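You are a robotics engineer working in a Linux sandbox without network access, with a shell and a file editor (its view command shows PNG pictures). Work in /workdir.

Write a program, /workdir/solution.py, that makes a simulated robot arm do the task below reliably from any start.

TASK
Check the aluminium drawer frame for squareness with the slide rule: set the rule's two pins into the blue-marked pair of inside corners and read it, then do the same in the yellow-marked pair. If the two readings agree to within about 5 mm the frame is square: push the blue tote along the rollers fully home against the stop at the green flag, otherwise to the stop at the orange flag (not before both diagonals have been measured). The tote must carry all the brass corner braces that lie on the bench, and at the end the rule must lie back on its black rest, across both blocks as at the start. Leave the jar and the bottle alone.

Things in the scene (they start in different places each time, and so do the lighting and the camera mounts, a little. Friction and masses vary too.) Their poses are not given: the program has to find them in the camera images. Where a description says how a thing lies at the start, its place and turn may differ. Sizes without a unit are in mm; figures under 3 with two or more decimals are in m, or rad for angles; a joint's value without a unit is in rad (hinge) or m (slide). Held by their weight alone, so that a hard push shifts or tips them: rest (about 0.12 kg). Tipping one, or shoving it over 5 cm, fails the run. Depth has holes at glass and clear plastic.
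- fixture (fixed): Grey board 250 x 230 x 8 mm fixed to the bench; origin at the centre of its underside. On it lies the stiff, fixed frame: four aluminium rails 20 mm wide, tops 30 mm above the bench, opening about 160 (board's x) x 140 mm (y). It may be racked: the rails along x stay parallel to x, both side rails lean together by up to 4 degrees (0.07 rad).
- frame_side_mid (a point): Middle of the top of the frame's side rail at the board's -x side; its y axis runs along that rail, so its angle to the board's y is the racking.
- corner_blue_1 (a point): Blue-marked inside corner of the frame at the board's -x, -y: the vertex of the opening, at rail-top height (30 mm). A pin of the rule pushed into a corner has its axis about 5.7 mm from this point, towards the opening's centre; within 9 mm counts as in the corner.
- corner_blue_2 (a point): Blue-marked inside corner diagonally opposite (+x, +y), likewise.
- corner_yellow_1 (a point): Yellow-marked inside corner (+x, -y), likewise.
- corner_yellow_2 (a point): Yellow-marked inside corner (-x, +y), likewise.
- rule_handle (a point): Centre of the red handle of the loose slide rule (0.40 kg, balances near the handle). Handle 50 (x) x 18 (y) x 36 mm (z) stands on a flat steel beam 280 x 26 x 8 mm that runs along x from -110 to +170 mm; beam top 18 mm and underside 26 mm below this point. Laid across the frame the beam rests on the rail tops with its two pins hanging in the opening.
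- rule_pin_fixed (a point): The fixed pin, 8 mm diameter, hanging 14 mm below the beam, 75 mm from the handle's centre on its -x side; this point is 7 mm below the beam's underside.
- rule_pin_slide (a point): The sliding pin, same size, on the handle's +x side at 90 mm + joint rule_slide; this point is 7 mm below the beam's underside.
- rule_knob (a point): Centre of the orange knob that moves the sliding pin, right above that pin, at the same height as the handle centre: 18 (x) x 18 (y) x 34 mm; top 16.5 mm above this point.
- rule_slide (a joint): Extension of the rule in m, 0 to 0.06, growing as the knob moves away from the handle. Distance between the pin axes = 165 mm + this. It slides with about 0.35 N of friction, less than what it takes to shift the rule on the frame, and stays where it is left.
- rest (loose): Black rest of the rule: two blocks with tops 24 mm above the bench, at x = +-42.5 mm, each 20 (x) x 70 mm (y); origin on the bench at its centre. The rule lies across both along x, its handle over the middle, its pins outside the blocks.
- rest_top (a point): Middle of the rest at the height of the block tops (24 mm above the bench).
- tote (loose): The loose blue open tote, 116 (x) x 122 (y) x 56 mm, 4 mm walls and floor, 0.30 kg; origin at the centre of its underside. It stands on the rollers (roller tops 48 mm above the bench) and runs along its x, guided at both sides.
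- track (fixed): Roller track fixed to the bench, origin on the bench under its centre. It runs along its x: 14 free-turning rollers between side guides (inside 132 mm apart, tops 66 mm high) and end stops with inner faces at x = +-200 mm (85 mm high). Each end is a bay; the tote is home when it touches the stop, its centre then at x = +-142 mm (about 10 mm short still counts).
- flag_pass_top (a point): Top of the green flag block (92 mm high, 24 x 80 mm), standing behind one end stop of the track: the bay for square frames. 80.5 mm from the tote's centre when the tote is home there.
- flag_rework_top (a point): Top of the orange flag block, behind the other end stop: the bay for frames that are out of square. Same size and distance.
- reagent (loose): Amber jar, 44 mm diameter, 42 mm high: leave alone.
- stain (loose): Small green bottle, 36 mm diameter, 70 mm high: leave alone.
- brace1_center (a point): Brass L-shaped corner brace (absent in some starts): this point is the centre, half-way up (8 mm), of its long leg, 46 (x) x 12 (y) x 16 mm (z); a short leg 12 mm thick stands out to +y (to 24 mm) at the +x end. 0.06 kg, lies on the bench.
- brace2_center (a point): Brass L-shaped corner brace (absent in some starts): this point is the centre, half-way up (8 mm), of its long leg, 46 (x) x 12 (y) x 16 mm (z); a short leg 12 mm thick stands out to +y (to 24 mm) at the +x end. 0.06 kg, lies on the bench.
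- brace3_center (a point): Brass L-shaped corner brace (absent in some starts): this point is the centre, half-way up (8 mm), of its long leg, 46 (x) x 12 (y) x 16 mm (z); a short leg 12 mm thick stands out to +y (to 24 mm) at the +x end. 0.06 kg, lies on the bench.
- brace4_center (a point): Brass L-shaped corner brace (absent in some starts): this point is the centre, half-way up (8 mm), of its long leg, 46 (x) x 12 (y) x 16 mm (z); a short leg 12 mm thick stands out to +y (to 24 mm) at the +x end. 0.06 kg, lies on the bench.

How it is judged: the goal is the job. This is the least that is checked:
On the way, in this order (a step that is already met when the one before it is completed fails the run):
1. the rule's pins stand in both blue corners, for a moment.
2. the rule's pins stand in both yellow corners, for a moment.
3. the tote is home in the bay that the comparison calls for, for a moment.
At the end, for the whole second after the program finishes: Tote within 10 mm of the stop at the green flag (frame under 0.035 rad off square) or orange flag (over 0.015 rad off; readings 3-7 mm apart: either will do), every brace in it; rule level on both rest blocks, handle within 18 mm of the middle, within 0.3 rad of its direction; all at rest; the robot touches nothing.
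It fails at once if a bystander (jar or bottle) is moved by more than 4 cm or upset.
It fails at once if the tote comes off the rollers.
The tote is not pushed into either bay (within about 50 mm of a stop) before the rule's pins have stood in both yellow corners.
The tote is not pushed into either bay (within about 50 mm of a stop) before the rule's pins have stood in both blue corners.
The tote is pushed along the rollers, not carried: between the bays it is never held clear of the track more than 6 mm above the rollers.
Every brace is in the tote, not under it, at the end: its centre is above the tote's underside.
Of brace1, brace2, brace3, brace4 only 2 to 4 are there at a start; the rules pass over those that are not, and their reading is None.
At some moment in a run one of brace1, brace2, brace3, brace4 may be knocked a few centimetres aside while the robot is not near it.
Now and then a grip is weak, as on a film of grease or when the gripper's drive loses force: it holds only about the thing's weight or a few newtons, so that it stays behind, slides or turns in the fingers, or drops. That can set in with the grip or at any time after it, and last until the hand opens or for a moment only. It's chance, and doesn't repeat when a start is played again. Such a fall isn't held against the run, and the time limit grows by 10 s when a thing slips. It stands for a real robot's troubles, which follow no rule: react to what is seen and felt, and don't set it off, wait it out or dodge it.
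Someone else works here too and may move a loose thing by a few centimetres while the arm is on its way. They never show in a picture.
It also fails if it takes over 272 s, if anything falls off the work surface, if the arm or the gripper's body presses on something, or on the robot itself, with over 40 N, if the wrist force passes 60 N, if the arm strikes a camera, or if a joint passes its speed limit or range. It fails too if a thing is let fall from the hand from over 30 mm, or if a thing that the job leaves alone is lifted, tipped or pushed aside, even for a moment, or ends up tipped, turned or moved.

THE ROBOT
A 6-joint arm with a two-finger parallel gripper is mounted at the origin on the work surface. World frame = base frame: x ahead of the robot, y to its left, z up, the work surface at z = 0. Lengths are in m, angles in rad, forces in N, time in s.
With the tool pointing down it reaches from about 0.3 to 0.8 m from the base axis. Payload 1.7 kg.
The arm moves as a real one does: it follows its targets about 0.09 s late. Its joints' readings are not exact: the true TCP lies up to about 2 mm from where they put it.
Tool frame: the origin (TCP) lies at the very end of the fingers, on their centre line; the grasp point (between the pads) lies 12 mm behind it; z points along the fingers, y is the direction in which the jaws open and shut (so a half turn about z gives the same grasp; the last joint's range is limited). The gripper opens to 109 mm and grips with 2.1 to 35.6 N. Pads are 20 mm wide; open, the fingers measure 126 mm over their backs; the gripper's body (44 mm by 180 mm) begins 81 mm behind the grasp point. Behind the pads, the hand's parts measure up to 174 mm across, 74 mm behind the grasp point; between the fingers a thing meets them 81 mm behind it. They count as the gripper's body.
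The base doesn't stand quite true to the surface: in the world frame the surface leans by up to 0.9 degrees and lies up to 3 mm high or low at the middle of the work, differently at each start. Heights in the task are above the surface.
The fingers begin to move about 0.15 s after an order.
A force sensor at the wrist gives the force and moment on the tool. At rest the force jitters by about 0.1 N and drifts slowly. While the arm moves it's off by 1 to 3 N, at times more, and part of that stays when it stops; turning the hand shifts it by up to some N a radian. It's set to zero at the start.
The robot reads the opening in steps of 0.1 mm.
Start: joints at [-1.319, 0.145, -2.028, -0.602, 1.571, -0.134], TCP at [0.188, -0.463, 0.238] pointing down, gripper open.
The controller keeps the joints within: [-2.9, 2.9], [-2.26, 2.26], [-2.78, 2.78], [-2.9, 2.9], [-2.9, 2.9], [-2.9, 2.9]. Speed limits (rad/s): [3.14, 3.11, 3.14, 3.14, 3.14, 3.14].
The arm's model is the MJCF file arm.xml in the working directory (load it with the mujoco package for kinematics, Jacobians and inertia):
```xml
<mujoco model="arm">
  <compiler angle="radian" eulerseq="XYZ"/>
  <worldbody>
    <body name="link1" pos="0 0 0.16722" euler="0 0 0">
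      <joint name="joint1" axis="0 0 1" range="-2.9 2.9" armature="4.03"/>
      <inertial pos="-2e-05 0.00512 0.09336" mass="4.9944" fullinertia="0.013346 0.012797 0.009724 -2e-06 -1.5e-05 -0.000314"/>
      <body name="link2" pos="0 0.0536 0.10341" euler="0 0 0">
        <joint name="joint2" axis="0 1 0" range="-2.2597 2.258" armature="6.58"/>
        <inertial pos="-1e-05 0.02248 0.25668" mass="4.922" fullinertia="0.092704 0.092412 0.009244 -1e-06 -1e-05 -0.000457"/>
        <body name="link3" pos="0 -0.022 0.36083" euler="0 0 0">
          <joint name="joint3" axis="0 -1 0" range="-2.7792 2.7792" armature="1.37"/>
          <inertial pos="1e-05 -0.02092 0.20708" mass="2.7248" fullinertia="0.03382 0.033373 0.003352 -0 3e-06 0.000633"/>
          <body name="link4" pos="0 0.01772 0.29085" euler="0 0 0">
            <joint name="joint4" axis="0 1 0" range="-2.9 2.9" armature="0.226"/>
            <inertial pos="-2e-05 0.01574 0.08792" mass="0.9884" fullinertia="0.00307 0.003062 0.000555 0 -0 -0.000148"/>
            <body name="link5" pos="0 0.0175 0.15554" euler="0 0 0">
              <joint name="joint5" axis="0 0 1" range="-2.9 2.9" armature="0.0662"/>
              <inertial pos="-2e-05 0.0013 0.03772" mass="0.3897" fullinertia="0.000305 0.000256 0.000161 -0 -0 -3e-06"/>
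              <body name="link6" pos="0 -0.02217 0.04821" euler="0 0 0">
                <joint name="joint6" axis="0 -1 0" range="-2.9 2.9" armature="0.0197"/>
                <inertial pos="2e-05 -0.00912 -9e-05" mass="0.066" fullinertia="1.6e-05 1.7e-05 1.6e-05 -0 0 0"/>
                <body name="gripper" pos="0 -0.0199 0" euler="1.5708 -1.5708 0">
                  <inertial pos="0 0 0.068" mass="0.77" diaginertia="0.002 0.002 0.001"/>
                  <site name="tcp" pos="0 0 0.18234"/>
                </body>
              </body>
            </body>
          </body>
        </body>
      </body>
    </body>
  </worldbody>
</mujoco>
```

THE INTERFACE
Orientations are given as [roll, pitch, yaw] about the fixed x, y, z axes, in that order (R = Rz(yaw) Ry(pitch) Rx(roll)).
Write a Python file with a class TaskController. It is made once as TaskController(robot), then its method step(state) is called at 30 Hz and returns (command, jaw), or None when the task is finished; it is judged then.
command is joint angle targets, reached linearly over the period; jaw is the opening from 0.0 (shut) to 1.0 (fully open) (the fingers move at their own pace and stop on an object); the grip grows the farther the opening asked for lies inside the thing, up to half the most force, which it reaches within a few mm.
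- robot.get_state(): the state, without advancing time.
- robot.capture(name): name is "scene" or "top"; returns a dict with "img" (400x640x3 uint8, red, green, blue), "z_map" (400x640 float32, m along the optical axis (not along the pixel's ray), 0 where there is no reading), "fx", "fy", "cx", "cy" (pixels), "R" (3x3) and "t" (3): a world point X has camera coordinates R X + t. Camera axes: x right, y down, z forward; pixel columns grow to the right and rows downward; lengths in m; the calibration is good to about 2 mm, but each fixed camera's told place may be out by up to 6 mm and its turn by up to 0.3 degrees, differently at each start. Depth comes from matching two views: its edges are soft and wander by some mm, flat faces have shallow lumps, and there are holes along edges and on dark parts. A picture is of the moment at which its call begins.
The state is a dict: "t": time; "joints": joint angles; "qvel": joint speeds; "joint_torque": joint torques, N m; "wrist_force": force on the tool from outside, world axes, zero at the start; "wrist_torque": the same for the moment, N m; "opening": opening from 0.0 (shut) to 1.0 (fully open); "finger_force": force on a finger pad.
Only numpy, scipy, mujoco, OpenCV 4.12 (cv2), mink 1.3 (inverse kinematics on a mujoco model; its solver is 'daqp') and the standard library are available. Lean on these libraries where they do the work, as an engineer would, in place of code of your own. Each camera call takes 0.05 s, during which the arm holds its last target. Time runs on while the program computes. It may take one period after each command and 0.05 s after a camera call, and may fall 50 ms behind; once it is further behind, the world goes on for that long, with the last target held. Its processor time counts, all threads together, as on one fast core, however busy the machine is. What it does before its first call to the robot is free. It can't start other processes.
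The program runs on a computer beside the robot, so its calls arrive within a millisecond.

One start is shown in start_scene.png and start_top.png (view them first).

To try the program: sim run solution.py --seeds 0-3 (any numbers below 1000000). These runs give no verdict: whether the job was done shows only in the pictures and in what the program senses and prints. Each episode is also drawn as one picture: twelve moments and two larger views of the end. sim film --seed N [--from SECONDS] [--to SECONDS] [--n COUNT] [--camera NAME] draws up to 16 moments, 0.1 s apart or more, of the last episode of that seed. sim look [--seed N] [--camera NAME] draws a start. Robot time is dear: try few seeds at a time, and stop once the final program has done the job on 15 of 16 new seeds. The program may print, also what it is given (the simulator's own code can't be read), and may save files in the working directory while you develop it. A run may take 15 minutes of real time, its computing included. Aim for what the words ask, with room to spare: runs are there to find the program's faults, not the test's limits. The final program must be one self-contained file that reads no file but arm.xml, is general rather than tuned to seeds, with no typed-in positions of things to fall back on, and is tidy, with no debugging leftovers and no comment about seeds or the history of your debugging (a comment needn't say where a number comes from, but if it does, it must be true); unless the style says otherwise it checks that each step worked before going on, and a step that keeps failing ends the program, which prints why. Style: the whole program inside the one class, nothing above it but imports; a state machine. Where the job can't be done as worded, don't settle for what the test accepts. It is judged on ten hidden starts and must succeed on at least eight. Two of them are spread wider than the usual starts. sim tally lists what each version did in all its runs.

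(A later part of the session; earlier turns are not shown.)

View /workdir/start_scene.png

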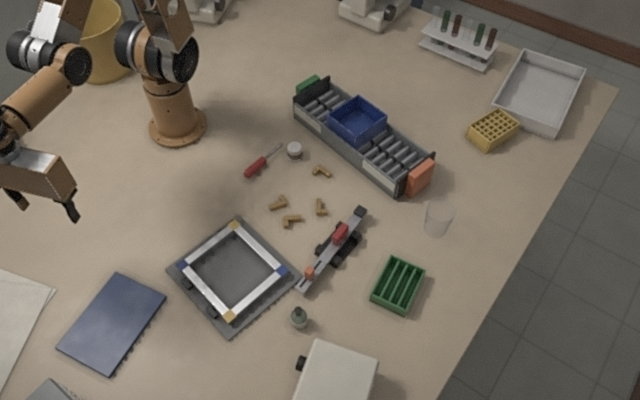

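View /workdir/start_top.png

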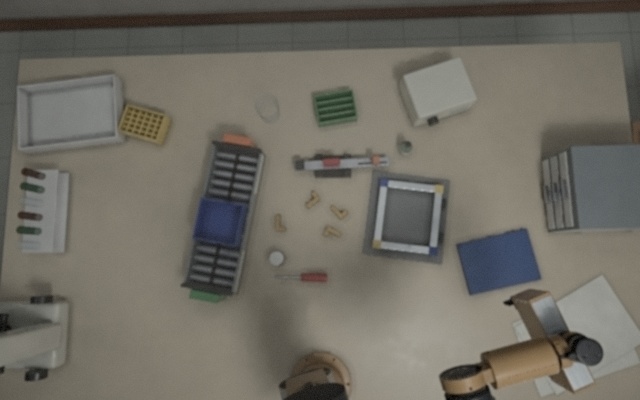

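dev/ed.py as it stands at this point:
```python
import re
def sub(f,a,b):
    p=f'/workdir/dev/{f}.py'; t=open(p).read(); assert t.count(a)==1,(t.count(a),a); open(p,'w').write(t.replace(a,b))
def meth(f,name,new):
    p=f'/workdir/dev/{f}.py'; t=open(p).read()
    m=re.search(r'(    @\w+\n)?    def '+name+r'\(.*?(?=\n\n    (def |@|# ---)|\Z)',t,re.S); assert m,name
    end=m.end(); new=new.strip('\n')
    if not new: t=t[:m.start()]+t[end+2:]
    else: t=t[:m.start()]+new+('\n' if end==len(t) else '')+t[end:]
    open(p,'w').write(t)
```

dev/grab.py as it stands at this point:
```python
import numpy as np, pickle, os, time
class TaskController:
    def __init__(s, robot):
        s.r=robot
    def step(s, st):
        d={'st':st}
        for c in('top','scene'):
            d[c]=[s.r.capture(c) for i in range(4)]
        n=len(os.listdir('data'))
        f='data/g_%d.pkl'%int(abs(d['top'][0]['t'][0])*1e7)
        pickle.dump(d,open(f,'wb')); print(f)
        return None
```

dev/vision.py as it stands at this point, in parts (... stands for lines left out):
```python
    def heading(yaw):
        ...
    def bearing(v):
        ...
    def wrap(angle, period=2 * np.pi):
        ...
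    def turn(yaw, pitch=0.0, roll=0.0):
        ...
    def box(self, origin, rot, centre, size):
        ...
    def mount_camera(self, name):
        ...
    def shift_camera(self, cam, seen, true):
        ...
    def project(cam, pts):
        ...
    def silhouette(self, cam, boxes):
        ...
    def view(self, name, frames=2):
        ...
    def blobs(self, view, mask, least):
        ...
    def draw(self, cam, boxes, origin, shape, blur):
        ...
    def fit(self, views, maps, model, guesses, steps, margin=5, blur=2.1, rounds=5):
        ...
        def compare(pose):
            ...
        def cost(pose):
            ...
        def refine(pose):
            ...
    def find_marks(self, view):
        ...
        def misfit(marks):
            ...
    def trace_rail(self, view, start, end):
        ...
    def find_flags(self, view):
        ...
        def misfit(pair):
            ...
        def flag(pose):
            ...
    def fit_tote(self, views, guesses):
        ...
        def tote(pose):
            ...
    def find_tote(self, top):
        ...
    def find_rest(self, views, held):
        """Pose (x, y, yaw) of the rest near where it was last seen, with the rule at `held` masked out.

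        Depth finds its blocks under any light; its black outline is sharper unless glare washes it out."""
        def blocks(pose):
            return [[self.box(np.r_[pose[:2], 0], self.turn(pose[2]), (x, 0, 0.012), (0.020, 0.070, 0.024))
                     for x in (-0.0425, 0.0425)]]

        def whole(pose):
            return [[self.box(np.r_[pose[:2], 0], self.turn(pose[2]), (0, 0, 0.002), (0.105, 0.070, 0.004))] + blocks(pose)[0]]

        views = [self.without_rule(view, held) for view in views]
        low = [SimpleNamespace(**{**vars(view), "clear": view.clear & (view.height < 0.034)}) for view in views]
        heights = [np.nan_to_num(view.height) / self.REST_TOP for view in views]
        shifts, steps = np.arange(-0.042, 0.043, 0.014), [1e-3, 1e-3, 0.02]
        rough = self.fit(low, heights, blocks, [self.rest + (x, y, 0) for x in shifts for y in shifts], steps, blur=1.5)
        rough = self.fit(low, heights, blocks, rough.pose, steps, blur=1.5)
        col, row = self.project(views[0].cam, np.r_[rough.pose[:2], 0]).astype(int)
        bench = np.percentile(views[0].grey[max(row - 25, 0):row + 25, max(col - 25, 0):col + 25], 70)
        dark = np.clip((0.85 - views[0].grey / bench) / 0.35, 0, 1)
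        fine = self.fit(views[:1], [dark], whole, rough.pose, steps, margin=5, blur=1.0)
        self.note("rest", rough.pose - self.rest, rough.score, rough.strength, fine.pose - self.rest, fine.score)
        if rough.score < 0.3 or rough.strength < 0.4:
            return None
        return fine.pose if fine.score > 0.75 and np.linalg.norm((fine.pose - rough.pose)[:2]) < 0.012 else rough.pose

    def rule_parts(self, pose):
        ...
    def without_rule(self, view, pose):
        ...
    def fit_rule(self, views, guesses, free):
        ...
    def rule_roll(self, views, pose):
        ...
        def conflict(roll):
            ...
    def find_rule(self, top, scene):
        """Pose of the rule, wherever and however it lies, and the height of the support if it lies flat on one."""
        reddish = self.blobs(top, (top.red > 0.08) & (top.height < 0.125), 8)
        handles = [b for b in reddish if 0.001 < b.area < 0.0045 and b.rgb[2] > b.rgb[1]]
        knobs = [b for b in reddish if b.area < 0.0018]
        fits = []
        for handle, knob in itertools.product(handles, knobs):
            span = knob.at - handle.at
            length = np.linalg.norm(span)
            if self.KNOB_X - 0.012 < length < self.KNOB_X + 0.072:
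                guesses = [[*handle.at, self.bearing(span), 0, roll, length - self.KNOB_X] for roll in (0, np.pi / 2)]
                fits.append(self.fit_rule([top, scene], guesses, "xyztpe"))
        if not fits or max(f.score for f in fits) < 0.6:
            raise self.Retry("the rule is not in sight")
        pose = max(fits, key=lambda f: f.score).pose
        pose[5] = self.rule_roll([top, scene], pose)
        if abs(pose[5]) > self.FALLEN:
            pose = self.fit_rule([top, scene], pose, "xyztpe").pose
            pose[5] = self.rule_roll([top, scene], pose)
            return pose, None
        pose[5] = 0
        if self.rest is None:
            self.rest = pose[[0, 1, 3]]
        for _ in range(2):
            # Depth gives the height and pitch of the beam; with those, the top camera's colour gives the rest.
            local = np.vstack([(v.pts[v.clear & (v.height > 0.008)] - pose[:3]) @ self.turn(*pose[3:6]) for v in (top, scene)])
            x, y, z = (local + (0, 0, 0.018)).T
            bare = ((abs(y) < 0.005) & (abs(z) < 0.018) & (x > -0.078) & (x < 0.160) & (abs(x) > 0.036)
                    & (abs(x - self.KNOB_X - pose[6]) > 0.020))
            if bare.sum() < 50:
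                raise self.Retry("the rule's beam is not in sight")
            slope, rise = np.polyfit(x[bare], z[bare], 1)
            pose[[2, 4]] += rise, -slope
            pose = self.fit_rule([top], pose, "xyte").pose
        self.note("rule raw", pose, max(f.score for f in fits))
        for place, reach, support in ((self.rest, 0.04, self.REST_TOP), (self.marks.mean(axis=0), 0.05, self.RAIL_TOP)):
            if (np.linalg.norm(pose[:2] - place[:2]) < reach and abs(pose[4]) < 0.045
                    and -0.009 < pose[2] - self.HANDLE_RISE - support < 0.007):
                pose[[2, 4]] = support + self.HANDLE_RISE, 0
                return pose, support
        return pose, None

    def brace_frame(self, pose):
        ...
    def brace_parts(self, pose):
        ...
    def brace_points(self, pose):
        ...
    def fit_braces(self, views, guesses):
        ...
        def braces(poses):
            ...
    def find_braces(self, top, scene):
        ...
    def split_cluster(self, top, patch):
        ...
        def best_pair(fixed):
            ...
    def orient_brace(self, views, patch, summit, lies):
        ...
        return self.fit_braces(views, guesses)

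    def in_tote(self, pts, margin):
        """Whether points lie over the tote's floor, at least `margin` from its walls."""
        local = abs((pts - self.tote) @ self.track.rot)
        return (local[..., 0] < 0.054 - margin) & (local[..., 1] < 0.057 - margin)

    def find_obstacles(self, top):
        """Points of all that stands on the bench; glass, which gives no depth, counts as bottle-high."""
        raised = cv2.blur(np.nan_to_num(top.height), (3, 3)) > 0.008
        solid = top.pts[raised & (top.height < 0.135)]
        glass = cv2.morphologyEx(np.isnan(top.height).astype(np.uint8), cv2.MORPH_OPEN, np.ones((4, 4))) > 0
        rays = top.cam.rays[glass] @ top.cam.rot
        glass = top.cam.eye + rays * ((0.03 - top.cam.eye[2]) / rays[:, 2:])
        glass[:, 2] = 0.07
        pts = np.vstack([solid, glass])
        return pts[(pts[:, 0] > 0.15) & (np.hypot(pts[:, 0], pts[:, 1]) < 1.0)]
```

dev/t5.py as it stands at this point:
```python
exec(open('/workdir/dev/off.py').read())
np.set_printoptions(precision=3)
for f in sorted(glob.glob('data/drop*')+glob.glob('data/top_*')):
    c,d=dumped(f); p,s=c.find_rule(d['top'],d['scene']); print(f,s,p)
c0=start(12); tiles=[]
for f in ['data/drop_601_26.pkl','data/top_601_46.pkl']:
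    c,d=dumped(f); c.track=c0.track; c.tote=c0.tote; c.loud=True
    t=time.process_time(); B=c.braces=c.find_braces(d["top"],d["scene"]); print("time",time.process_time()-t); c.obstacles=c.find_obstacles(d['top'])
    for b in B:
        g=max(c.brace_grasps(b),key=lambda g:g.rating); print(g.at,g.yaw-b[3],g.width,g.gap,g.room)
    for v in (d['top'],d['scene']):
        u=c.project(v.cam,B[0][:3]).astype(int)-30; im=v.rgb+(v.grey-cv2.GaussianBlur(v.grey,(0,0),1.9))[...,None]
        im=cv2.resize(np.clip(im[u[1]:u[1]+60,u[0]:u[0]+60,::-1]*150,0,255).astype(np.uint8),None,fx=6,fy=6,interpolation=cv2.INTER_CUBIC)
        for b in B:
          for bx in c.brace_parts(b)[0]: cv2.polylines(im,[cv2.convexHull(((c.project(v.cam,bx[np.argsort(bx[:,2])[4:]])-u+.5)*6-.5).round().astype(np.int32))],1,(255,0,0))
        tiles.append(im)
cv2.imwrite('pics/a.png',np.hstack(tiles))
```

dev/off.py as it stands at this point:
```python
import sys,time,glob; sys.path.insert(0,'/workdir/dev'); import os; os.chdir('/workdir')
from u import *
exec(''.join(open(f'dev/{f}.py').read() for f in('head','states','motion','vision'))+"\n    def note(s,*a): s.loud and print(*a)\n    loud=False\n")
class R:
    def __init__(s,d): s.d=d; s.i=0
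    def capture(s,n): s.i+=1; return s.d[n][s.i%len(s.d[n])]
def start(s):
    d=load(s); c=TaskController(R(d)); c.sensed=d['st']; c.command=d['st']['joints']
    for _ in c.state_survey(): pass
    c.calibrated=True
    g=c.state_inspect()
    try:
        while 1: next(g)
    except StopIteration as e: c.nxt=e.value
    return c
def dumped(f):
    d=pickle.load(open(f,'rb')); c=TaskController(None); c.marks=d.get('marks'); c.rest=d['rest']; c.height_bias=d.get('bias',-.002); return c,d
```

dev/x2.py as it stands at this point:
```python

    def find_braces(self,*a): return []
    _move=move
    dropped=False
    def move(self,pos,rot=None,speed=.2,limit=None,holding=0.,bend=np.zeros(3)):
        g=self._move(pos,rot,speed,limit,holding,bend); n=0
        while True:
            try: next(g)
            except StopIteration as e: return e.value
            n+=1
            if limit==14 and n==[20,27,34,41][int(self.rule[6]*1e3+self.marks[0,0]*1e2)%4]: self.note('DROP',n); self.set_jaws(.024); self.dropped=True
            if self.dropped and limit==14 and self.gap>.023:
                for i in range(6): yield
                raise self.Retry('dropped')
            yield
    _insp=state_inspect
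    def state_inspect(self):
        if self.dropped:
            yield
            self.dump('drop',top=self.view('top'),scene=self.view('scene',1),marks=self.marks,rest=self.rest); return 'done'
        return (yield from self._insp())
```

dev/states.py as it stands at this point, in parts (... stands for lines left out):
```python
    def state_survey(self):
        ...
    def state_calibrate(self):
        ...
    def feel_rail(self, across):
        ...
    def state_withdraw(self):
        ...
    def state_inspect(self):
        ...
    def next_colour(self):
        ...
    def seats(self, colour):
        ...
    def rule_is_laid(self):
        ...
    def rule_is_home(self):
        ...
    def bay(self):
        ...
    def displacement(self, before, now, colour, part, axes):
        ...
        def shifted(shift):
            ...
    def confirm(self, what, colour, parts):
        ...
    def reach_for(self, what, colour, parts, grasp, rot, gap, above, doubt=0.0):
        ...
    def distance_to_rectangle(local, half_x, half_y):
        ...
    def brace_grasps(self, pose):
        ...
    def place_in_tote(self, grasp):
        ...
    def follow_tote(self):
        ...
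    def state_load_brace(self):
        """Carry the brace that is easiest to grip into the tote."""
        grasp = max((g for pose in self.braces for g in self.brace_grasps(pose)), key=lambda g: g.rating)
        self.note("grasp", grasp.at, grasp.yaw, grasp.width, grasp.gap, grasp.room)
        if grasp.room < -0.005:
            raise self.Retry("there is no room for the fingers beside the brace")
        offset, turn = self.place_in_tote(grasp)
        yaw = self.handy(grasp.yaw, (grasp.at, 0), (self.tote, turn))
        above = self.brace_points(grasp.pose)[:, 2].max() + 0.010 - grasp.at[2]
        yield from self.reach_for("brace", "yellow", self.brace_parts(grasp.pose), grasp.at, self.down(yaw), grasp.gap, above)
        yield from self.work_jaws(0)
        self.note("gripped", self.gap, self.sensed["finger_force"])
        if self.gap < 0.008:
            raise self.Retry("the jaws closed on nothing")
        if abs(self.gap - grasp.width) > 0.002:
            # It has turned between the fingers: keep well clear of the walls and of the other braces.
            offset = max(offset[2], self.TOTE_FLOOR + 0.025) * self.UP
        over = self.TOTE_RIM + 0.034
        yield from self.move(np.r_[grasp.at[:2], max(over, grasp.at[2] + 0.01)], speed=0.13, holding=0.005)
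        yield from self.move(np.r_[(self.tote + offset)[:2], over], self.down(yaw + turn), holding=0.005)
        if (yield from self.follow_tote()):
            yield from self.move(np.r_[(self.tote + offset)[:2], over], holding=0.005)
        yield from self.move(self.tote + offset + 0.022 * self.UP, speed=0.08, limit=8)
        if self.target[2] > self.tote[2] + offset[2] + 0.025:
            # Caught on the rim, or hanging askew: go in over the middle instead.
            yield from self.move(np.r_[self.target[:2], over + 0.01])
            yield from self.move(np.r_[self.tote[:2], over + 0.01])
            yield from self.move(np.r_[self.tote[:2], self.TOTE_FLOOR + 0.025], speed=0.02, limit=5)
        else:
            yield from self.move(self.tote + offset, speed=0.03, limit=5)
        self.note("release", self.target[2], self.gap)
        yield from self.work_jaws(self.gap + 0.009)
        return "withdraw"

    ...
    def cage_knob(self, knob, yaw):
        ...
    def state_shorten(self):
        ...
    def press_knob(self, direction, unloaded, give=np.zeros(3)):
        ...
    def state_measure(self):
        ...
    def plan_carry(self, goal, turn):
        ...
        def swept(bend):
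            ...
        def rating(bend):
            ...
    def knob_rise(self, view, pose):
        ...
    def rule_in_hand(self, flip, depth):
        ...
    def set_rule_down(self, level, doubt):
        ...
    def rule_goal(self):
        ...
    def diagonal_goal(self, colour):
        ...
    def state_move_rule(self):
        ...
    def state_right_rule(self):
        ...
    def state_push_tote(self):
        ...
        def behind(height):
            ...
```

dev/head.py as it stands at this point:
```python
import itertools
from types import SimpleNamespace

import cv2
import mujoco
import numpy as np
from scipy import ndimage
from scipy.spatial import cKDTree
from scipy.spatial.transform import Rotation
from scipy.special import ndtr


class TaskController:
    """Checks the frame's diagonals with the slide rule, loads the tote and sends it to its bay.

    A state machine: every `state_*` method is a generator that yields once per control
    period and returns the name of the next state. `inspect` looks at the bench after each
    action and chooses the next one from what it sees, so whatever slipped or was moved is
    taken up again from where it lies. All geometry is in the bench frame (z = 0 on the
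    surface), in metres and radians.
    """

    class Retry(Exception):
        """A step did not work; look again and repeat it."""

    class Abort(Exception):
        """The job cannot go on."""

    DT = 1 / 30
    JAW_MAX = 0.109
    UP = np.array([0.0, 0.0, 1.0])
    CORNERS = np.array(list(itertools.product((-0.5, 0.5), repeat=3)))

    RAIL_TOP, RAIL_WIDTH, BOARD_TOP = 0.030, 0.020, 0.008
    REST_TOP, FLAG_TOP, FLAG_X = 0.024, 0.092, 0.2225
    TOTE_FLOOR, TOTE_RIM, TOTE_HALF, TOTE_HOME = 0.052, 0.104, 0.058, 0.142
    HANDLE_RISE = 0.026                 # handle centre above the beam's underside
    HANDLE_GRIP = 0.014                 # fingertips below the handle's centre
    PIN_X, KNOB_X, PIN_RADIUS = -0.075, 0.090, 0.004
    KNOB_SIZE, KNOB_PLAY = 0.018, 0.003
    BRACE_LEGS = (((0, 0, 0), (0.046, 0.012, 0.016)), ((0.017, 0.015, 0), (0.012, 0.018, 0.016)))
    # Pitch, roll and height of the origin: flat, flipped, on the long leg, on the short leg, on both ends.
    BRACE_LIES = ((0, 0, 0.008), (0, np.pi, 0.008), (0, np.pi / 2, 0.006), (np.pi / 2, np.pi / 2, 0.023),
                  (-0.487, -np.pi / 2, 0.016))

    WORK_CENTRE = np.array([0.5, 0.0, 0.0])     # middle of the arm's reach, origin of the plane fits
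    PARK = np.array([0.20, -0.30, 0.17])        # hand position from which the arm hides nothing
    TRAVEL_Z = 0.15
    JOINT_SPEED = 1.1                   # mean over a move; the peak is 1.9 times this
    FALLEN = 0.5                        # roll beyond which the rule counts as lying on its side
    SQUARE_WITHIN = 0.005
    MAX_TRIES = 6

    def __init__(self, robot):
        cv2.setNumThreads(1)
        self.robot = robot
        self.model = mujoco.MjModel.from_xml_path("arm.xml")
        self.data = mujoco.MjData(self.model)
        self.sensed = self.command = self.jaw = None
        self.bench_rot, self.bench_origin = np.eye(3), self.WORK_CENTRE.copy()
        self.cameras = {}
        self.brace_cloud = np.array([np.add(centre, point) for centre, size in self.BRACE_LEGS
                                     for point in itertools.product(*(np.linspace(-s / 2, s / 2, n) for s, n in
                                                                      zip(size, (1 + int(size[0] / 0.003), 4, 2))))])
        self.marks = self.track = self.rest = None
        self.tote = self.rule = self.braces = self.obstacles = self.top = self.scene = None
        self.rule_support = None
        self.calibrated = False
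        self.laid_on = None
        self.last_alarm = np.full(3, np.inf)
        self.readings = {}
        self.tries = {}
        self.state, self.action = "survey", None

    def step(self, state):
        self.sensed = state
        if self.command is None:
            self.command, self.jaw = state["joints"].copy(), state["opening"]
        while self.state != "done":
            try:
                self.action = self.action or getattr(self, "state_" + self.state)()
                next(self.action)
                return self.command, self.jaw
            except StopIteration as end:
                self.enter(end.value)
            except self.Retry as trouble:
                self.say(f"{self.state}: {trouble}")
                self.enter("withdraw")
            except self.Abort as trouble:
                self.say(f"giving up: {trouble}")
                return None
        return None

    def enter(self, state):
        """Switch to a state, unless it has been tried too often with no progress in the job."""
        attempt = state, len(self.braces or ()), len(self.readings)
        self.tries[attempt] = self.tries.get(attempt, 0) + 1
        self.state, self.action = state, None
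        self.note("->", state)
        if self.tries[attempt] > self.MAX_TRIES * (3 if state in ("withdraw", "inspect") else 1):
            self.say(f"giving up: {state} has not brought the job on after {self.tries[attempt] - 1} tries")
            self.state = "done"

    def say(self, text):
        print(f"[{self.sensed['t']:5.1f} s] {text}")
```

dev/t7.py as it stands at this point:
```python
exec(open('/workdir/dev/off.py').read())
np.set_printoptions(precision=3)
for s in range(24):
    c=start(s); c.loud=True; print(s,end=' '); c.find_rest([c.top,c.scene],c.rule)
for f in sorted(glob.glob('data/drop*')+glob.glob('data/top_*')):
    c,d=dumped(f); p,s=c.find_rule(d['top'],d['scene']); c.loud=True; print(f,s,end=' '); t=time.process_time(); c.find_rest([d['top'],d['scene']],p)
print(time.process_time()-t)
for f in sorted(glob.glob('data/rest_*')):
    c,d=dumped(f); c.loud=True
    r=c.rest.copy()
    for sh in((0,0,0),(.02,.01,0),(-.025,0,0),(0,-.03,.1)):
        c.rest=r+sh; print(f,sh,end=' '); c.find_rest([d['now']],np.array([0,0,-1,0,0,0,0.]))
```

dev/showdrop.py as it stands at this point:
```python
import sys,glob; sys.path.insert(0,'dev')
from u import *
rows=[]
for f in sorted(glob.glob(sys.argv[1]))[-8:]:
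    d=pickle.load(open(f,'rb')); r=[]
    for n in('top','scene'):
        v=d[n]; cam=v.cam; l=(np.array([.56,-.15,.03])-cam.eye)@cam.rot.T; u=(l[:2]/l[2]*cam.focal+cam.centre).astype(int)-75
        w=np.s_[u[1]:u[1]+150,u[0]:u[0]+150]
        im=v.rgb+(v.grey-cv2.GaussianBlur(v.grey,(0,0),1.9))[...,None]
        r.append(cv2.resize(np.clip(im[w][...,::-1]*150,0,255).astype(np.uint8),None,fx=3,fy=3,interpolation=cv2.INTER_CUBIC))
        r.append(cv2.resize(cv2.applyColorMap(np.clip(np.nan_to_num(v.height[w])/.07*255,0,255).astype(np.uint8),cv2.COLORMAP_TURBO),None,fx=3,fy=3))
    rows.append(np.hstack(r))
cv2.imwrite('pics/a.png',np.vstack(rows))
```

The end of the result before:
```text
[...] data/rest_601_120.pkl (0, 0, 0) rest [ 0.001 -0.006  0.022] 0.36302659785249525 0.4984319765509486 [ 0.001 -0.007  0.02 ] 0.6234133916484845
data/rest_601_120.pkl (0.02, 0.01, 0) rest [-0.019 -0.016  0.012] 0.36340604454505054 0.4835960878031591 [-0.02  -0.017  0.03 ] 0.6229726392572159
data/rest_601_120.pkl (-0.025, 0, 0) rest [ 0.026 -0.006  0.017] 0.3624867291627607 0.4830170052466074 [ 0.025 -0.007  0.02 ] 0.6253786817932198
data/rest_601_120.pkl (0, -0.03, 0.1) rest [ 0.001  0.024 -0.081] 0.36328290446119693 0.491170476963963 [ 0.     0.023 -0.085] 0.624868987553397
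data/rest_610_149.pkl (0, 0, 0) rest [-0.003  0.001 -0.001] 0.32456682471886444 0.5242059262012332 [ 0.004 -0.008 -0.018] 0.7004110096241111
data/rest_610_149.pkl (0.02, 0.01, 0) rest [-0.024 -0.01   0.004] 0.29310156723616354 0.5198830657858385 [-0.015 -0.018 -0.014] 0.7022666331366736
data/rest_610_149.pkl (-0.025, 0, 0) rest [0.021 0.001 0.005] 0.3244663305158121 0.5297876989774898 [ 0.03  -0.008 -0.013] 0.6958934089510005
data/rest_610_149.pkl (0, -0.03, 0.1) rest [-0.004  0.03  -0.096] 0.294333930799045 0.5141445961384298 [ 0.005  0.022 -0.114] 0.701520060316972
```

```bash
cd /workdir; python - <<'E'
import sys; sys.path.insert(0,'dev')
from ed import *
sub('vision','rough.score < 0.3 or rough.strength < 0.4','rough.score < 0.25 or rough.strength < 0.35')
sub('vision','fine.score > 0.75','fine.score > 0.66')
meth('vision','find_obstacles','''
    def find_obstacles(self, top):
        """Points of all that stands on the bench."""
        solid = top.pts[(cv2.blur(np.nan_to_num(top.height), (3, 3)) > 0.008) & (top.height < 0.135)]
        # Glass gives no depth: count it as bottle-high.
        glass = cv2.morphologyEx(np.isnan(top.height).astype(np.uint8), cv2.MORPH_OPEN, np.ones((4, 4))) > 0
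        rays = top.cam.rays[glass] @ top.cam.rot
        glass = top.cam.eye + rays * ((0.03 - top.cam.eye[2]) / rays[:, 2:])
        glass[:, 2] = 0.07
        # Too low for depth: thin steel, known by its tint, and the board and the rest's plate, known by their size.
        tint = cv2.morphologyEx(np.maximum(top.blue, 0), cv2.MORPH_TOPHAT, np.ones((11, 11)))
        low = [top.pts[(tint > 0.025) & (top.height < 0.008)]]
        side = max(self.marks[2:] - self.marks[0], key=np.linalg.norm)
        for centre, yaw, size in ((self.marks.mean(axis=0), self.bearing(side), (0.250, 0.230)),
                                  (np.r_[self.rest[:2], 0], self.rest[2], (0.105, 0.070))):
            grid = np.meshgrid(*(np.linspace(-s / 2, s / 2, int(s / 0.004)) for s in size), [0])
            low.append(np.reshape(grid, (3, -1)).T @ self.turn(yaw).T + centre)
        low = np.vstack(low)
        low[:, 2] = 0.009
        pts = np.vstack([solid, glass, low])
        return pts[(pts[:, 0] > 0.15) & (np.hypot(pts[:, 0], pts[:, 1]) < 1.0)]
''')
meth('states','state_inspect','''
    def state_inspect(self):
        """Look at everything and choose what is to be done next."""
        yield
        top, scene = self.top, self.scene = self.view("top"), self.view("scene", 1)
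        if self.track is None:
            green, orange = self.find_flags(top)
            self.track = SimpleNamespace(centre=(green + orange) / 2 * (1, 1, 0),
                                         rot=self.turn(self.bearing(green - orange)))
        self.tote = self.find_tote(top)
        self.rule, self.rule_support = self.find_rule(top, scene)
        self.braces = self.find_braces(top, scene)
        self.obstacles = self.find_obstacles(top)
        self.note("rule", self.rule, self.rule_support, "tote", (self.tote - self.track.centre) @ self.track.rot)
        yield
        self.grasp = max((g for pose in self.braces for g in self.brace_grasps(pose)), key=lambda g: g.rating, default=None)
        if abs(self.rule[5]) > self.FALLEN:
            return "right_rule"
        # A brace that is hemmed in waits until the rule has been measured with and is out of the way.
        if self.grasp and (self.grasp.room > 0 or len(self.readings) == 2):
            return "load_brace"
        if len(self.readings) < 2:
            if self.rule_is_laid():
                return "measure"
            return "shorten" if self.rule[6] > 0.015 else "move_rule"
        if not self.rule_is_home():
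            return "move_rule"
        if self.TOTE_HOME - (self.tote - self.track.centre) @ self.bay() > 0.007:
            return "push_tote"
        self.say("done: braces loaded, rule on its rest, tote home")
        return "done"
''')
sub('states','''        grasp = max((g for pose in self.braces for g in self.brace_grasps(pose)), key=lambda g: g.rating)
        self.note("grasp"''','''        grasp = self.grasp
        self.note("grasp"''')
sub('head','self.obstacles = self.top = self.scene = None','self.grasp = self.obstacles = self.top = self.scene = None')
sub('vision','''        pose[5] = self.rule_roll([top, scene], pose)
        if abs(pose[5])''','''        if self.rest is None:
            self.rest = pose[[0, 1, 3]]
        pose[5] = self.rule_roll([top, scene], pose)
        if abs(pose[5])''')
sub('vision','''        pose[5] = 0
        if self.rest is None:
            self.rest = pose[[0, 1, 3]]
''','''        pose[5] = 0
''')
E
sed -i 's/range(4)/range(2)/' dev/grab.py; sim run dev/grab.py --seeds 24-55 > dev/out.txt; python - <<'E'
import re,os
t=open('dev/out.txt').read()
for s,f in re.findall(r'seed (\d+):.*?(data/g_\d+.pkl)',t,re.S): os.rename(f,'data/s%s.pkl'%s)
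E
cat > dev/t8.py <<'E'
exec(open('/workdir/dev/off.py').read())
np.set_printoptions(precision=2); T=[]
for s in range(56):
    try: c=start(s)
    except Exception as e: print(s,'FAIL',repr(e)); continue
    pk=[]
    for v in(c.top,c.scene):
        u=c.project(v.cam,c.marks).round().astype(int); pk+=[v.blue[u[:2,1],u[:2,0]].min(),v.yellow[u[2:,1],u[2:,0]].min()]
        m=c.project(v.cam,(c.marks[:2,None]+c.marks[2:]).reshape(-1,3)/2).round().astype(int); pk+=[v.blue[m[:,1],m[:,0]].max()]
    M=[c.find_marks(v) for v in(c.top,c.scene)]; df=[(np.linalg.norm(m[0]-m[1])-np.linalg.norm(m[2]-m[3]))*1e3 for m in M]
    k=c.project(c.top.cam,c.rule_parts(c.rule)[1][0].mean(0)).round().astype(int)
    bp=min(c.top.yellow[tuple(c.project(c.top.cam,c.brace_points(b)).round().astype(int).T[::-1])].max() for b in c.braces)
    print(s,c.nxt,len(c.braces),c.rule_support,np.array(pk),np.array(df),'knob %.2f brass %.2f'%(c.top.red[k[1],k[0]],bp),[int(b[4]) for b in c.braces],'room',[int(max(c.brace_grasps(b),key=lambda g:g.rating).room*1e3) for b in c.braces],[round(max(c.brace_grasps(b),key=lambda g:g.rating).width*1e3) for b in c.braces])
    if s>=40:
        im=np.clip(c.top.rgb[...,::-1]*140,0,255).astype(np.uint8); o=c.obstacles[c.obstacles[:,2]<.03]; u=c.project(c.top.cam,o).round().astype(int); im[u[:,1].clip(0,399),u[:,0].clip(0,639)]=(0,0,255)
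        for b in c.braces:
            u=c.project(c.top.cam,c.brace_points(b)).round().astype(int); im[u[:,1],u[:,0]]=(0,255,0)
        T.append(cv2.resize(im[100:320,160:460],None,fx=1.5,fy=1.5))
cv2.imwrite('pics/a.png',np.vstack([np.hstack(T[i:i+4]) for i in range(0,len(T)-3,4)]))
E
python dev/t8.py
```

View /workdir/pics/a.png

```text
0 load_brace 2 0.024 [0.41 0.23 0.11 0.38 0.26 0.12] [-10.29 -11.04] knob 0.20 brass 0.19 [0, 0] room [10, 10] [12, 30]
1 load_brace 4 0.024 [0.42 0.23 0.12 0.38 0.12 0.14] [6.01 5.72] knob 0.22 brass 0.17 [0, 0, 0, 0] room [10, 10, 10, 10] [12, 12, 12, 30]
2 load_brace 3 0.024 [0.46 0.24 0.13 0.48 0.3  0.13] [-3.77 -2.8 ] knob 0.19 brass 0.19 [0, 0, 0] room [10, 10, 10] [12, 12, 12]
3 load_brace 3 0.024 [0.43 0.23 0.12 0.44 0.28 0.13] [14.96 14.42] knob 0.20 brass 0.18 [0, 0, 0] room [10, 10, 10] [12, 12, 12]
4 load_brace 2 0.024 [0.4  0.22 0.13 0.33 0.26 0.13] [-3.89 -2.8 ] knob 0.24 brass 0.16 [0, 0] room [10, 10] [12, 12]
5 load_brace 3 0.024 [0.45 0.25 0.13 0.39 0.26 0.14] [15.38 14.56] knob 0.24 brass 0.17 [0, 0, 0] room [10, 10, 10] [12, 12, 12]
6 load_brace 2 0.024 [0.36 0.19 0.13 0.28 0.25 0.14] [-16.65 -15.86] knob 0.15 brass 0.13 [0, 0] room [10, 10] [12, 12]
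7 load_brace 2 0.024 [0.45 0.26 0.13 0.42 0.27 0.14] [6.92 7.06] knob 0.19 brass 0.19 [0, 0] room [10, 10] [12, 12]
8 load_brace 2 0.024 [0.42 0.24 0.13 0.42 0.27 0.13] [-11.14 -11.88] knob 0.21 brass 0.19 [0, 0] room [10, 10] [12, 12]
9 load_brace 2 0.024 [0.41 0.22 0.12 0.42 0.27 0.12] [-7.35 -7.51] knob 0.21 brass 0.16 [0, 0] room [10, 10] [12, 12]
10 load_brace 3 0.024 [0.38 0.22 0.14 0.33 0.08 0.14] [-0.2 -0.7] knob 0.24 brass 0.18 [0, 0, 0] room [10, 10, 10] [12, 12, 12]
11 load_brace 3 0.024 [0.44 0.21 0.12 0.43 0.23 0.12] [11.83 12.27] knob 0.26 brass 0.15 [0, 0, 0] room [10, 10, 10] [12, 12, 12]
12 load_brace 3 0.024 [0.41 0.23 0.12 0.48 0.3  0.13] [4.85 4.59] knob 0.19 brass 0.19 [0, 0, 0] room [10, 10, 10] [12, 12, 12]
13 load_brace 4 0.024 [0.39 0.21 0.13 0.46 0.29 0.14] [13.24 14.67] knob 0.16 brass 0.18 [0, 0, 0, 0] room [10, 10, 10, 10] [12, 12, 12, 12]
14 load_brace 4 0.024 [0.41 0.2  0.15 0.44 0.28 0.14] [-5.57 -4.63] knob 0.21 brass 0.20 [0, 0, 0, 0] room [10, 10, 10, 10] [12, 12, 12, 12]
15 load_brace 4 0.024 [0.36 0.13 0.12 0.49 0.31 0.13] [-3.08 -2.68] knob 0.17 brass 0.19 [0, 0, 0, 0] room [10, 10, 10, 10] [12, 12, 12, 12]
16 load_brace 4 0.024 [0.37 0.26 0.13 0.49 0.32 0.13] [-4.09 -4.06] knob 0.22 brass 0.20 [0, 0, 0, 0] room [10, 10, 10, 10] [12, 12, 12, 12]
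17 load_brace 2 0.024 [0.39 0.23 0.13 0.39 0.25 0.15] [9.67 9.14] knob 0.22 brass 0.17 [0, 0] room [10, 10] [12, 12]
18 load_brace 2 0.024 [0.5  0.2  0.14 0.46 0.26 0.14] [-16.54 -14.9 ] knob 0.16 brass 0.16 [0, 0] room [10, 9] [12, 12]
19 load_brace 3 0.024 [0.3  0.21 0.14 0.48 0.3  0.15] [6.71 6.16] knob 0.22 brass 0.17 [0, 0, 0] room [10, 10, 10] [12, 12, 12]
20 load_brace 4 0.024 [0.31 0.21 0.11 0.46 0.24 0.12] [4.01 3.24] knob 0.20 brass 0.17 [0, 0, 0, 0] room [10, 10, 10, 10] [12, 12, 12, 12]
21 load_brace 2 0.024 [0.39 0.24 0.11 0.42 0.26 0.13] [-3.13 -3.49] knob 0.19 brass 0.19 [0, 0] room [10, 10] [12, 12]
22 load_brace 4 0.024 [0.47 0.25 0.14 0.43 0.23 0.15] [2.5  1.57] knob 0.18 brass 0.22 [0, 0, 0, 0] room [10, 10, 10, 10] [12, 12, 12, 12]
23 load_brace 2 0.024 [0.37 0.21 0.13 0.48 0.3  0.14] [-4.52 -4.97] knob 0.20 brass 0.18 [0, 0] room [10, 10] [12, 12]
24 load_brace 4 0.024 [0.44 0.23 0.14 0.44 0.3  0.14] [-2.89 -1.67] knob 0.19 brass 0.15 [0, 0, 0, 0] room [10, 10, 10, 10] [12, 12, 12, 12]
25 load_brace 4 0.024 [0.35 0.17 0.12 0.44 0.29 0.13] [15.33 15.8 ] knob 0.18 brass 0.18 [0, 0, 0, 0] room [10, 10, 10, 10] [12, 12, 12, 12]
26 load_brace 4 0.024 [0.38 0.22 0.12 0.29 0.24 0.14] [-11.44 -10.37] knob 0.18 brass 0.13 [0, 0, 0, 0] room [10, 10, 10, 10] [12, 12, 12, 12]
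27 load_brace 4 0.024 [0.42 0.25 0.14 0.5  0.32 0.15] [-13.88 -13.69] knob 0.20 brass 0.20 [0, 0, 0, 0] room [10, 10, 10, 10] [12, 12, 12, 12]
28 load_brace 4 0.024 [0.41 0.23 0.14 0.44 0.28 0.13] [14.19 15.39] knob 0.21 brass 0.17 [0, 0, 0, 0] room [10, 10, 10, 10] [12, 12, 12, 12]
29 load_brace 4 0.024 [0.44 0.25 0.13 0.47 0.32 0.13] [13.08 13.22] knob 0.22 brass 0.19 [0, 0, 0, 0] room [10, 10, 10, 10] [12, 12, 12, 12]
30 load_brace 3 0.024 [0.39 0.23 0.13 0.48 0.32 0.14] [-9.02 -9.71] knob 0.20 brass 0.17 [0, 0, 0] room [10, 10, 10] [12, 12, 12]
31 load_brace 4 0.024 [0.45 0.2  0.13 0.4  0.19 0.13] [-7.68 -5.49] knob 0.23 brass 0.15 [0, 0, 0, 0] room [10, 10, 10, 10] [12, 12, 12, 12]
32 load_brace 2 0.024 [0.45 0.27 0.13 0.42 0.3  0.14] [-6.08 -5.81] knob 0.20 brass 0.19 [0, 0] room [10, 10] [12, 12]
33 FAIL Retry("the frame's four corner marks are not in sight")
34 load_brace 4 0.024 [0.38 0.16 0.13 0.44 0.28 0.13] [0.7  0.12] knob 0.16 brass 0.16 [0, 0, 0, 0] room [10, 10, 10, 10] [12, 12, 12, 12]
35 load_brace 3 0.024 [0.39 0.17 0.14 0.35 0.22 0.15] [13.01 13.38] knob 0.22 brass 0.11 [0, 0, 0] room [10, 10, 10] [12, 12, 12]
36 load_brace 2 0.024 [0.4  0.24 0.14 0.5  0.31 0.15] [-5.51 -5.48] knob 0.16 brass 0.19 [0, 0] room [10, 10] [12, 12]
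37 load_brace 2 0.024 [0.45 0.24 0.14 0.37 0.26 0.14] [5.63 6.14] knob 0.19 brass 0.15 [0, 0] room [10, 10] [12, 12]
38 load_brace 2 0.024 [0.39 0.2  0.12 0.49 0.33 0.13] [-15.24 -14.  ] knob 0.17 brass 0.17 [0, 0] room [10, 10] [12, 12]
39 load_brace 2 0.024 [0.38 0.15 0.14 0.43 0.26 0.14] [-2.65 -2.3 ] knob 0.19 brass 0.22 [0, 0] room [10, 10] [12, 12]
40 load_brace 3 0.024 [0.39 0.21 0.13 0.43 0.3  0.14] [-6.62 -6.46] knob 0.21 brass 0.16 [0, 0, 0] room [10, 10, 10] [12, 12, 12]
41 load_brace 2 0.024 [0.4  0.21 0.13 0.47 0.31 0.14] [-11.37 -12.18] knob 0.16 brass 0.16 [0, 0] room [10, 10] [12, 12]
42 load_brace 3 0.024 [0.37 0.22 0.12 0.51 0.32 0.13] [11.93 13.3 ] knob 0.19 brass 0.15 [0, 0, 0] room [10, 10, 10] [12, 12, 12]
43 load_brace 2 0.024 [0.43 0.23 0.14 0.3  0.13 0.14] [-3.08 -2.75] knob 0.20 brass 0.18 [0, 0] room [10, 10] [12, 12]
44 load_brace 3 0.024 [0.44 0.25 0.13 0.42 0.29 0.14] [11.39 11.87] knob 0.19 brass 0.16 [0, 0, 0] room [10, 10, 10] [12, 12, 12]
45 load_brace 4 0.024 [0.42 0.18 0.12 0.39 0.1  0.14] [-1.3  -0.85] knob 0.25 brass 0.19 [0, 0, 0, 0] room [10, 10, 10, 10] [12, 12, 12, 12]
46 load_brace 3 0.024 [0.43 0.19 0.12 0.34 0.21 0.14] [-15.99 -15.26] knob 0.19 brass 0.17 [0, 0, 0] room [10, 10, 10] [12, 12, 12]
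47 load_brace 2 0.024 [0.45 0.25 0.12 0.44 0.27 0.13] [-15.35 -15.35] knob 0.22 brass 0.21 [0, 0] room [10, 10] [12, 12]
48 load_brace 2 0.024 [0.44 0.24 0.14 0.44 0.28 0.15] [-4.52 -4.3 ] knob 0.21 brass 0.18 [0, 0] room [10, 10] [12, 12]
49 load_brace 3 0.024 [0.4  0.24 0.12 0.4  0.28 0.13] [-4.58 -5.  ] knob 0.21 brass 0.17 [0, 0, 0] room [10, 10, 10] [12, 12, 12]
50 load_brace 3 0.024 [0.42 0.26 0.12 0.44 0.31 0.11] [9.74 9.9 ] knob 0.24 brass 0.18 [0, 0, 0] room [10, 9, 10] [12, 12, 12]
51 load_brace 4 0.024 [0.45 0.21 0.13 0.4  0.24 0.13] [ -9.49 -10.53] knob 0.24 brass 0.16 [0, 0, 0, 0] room [10, 10, 10, 10] [12, 12, 12, 12]
52 load_brace 4 0.024 [0.37 0.25 0.13 0.47 0.3  0.15] [-1.47 -1.89] knob 0.19 brass 0.17 [0, 0, 0, 0] room [10, 10, 10, 10] [12, 12, 12, 12]
53 load_brace 4 0.024 [0.37 0.19 0.13 0.47 0.31 0.13] [13.28 13.11] knob 0.24 brass 0.19 [0, 0, 0, 0] room [10, 10, 10, 10] [12, 12, 12, 12]
54 load_brace 4 0.024 [0.37 0.18 0.13 0.31 0.19 0.14] [13.78 14.24] knob 0.15 brass 0.11 [0, 0, 0, 0] room [10, 10, 10, 10] [12, 12, 12, 12]
55 load_brace 2 0.024 [0.39 0.22 0.14 0.31 0.12 0.14] [-0.5   0.25] knob 0.23 brass 0.20 [0, 0] room [10, 10] [12, 12]
```

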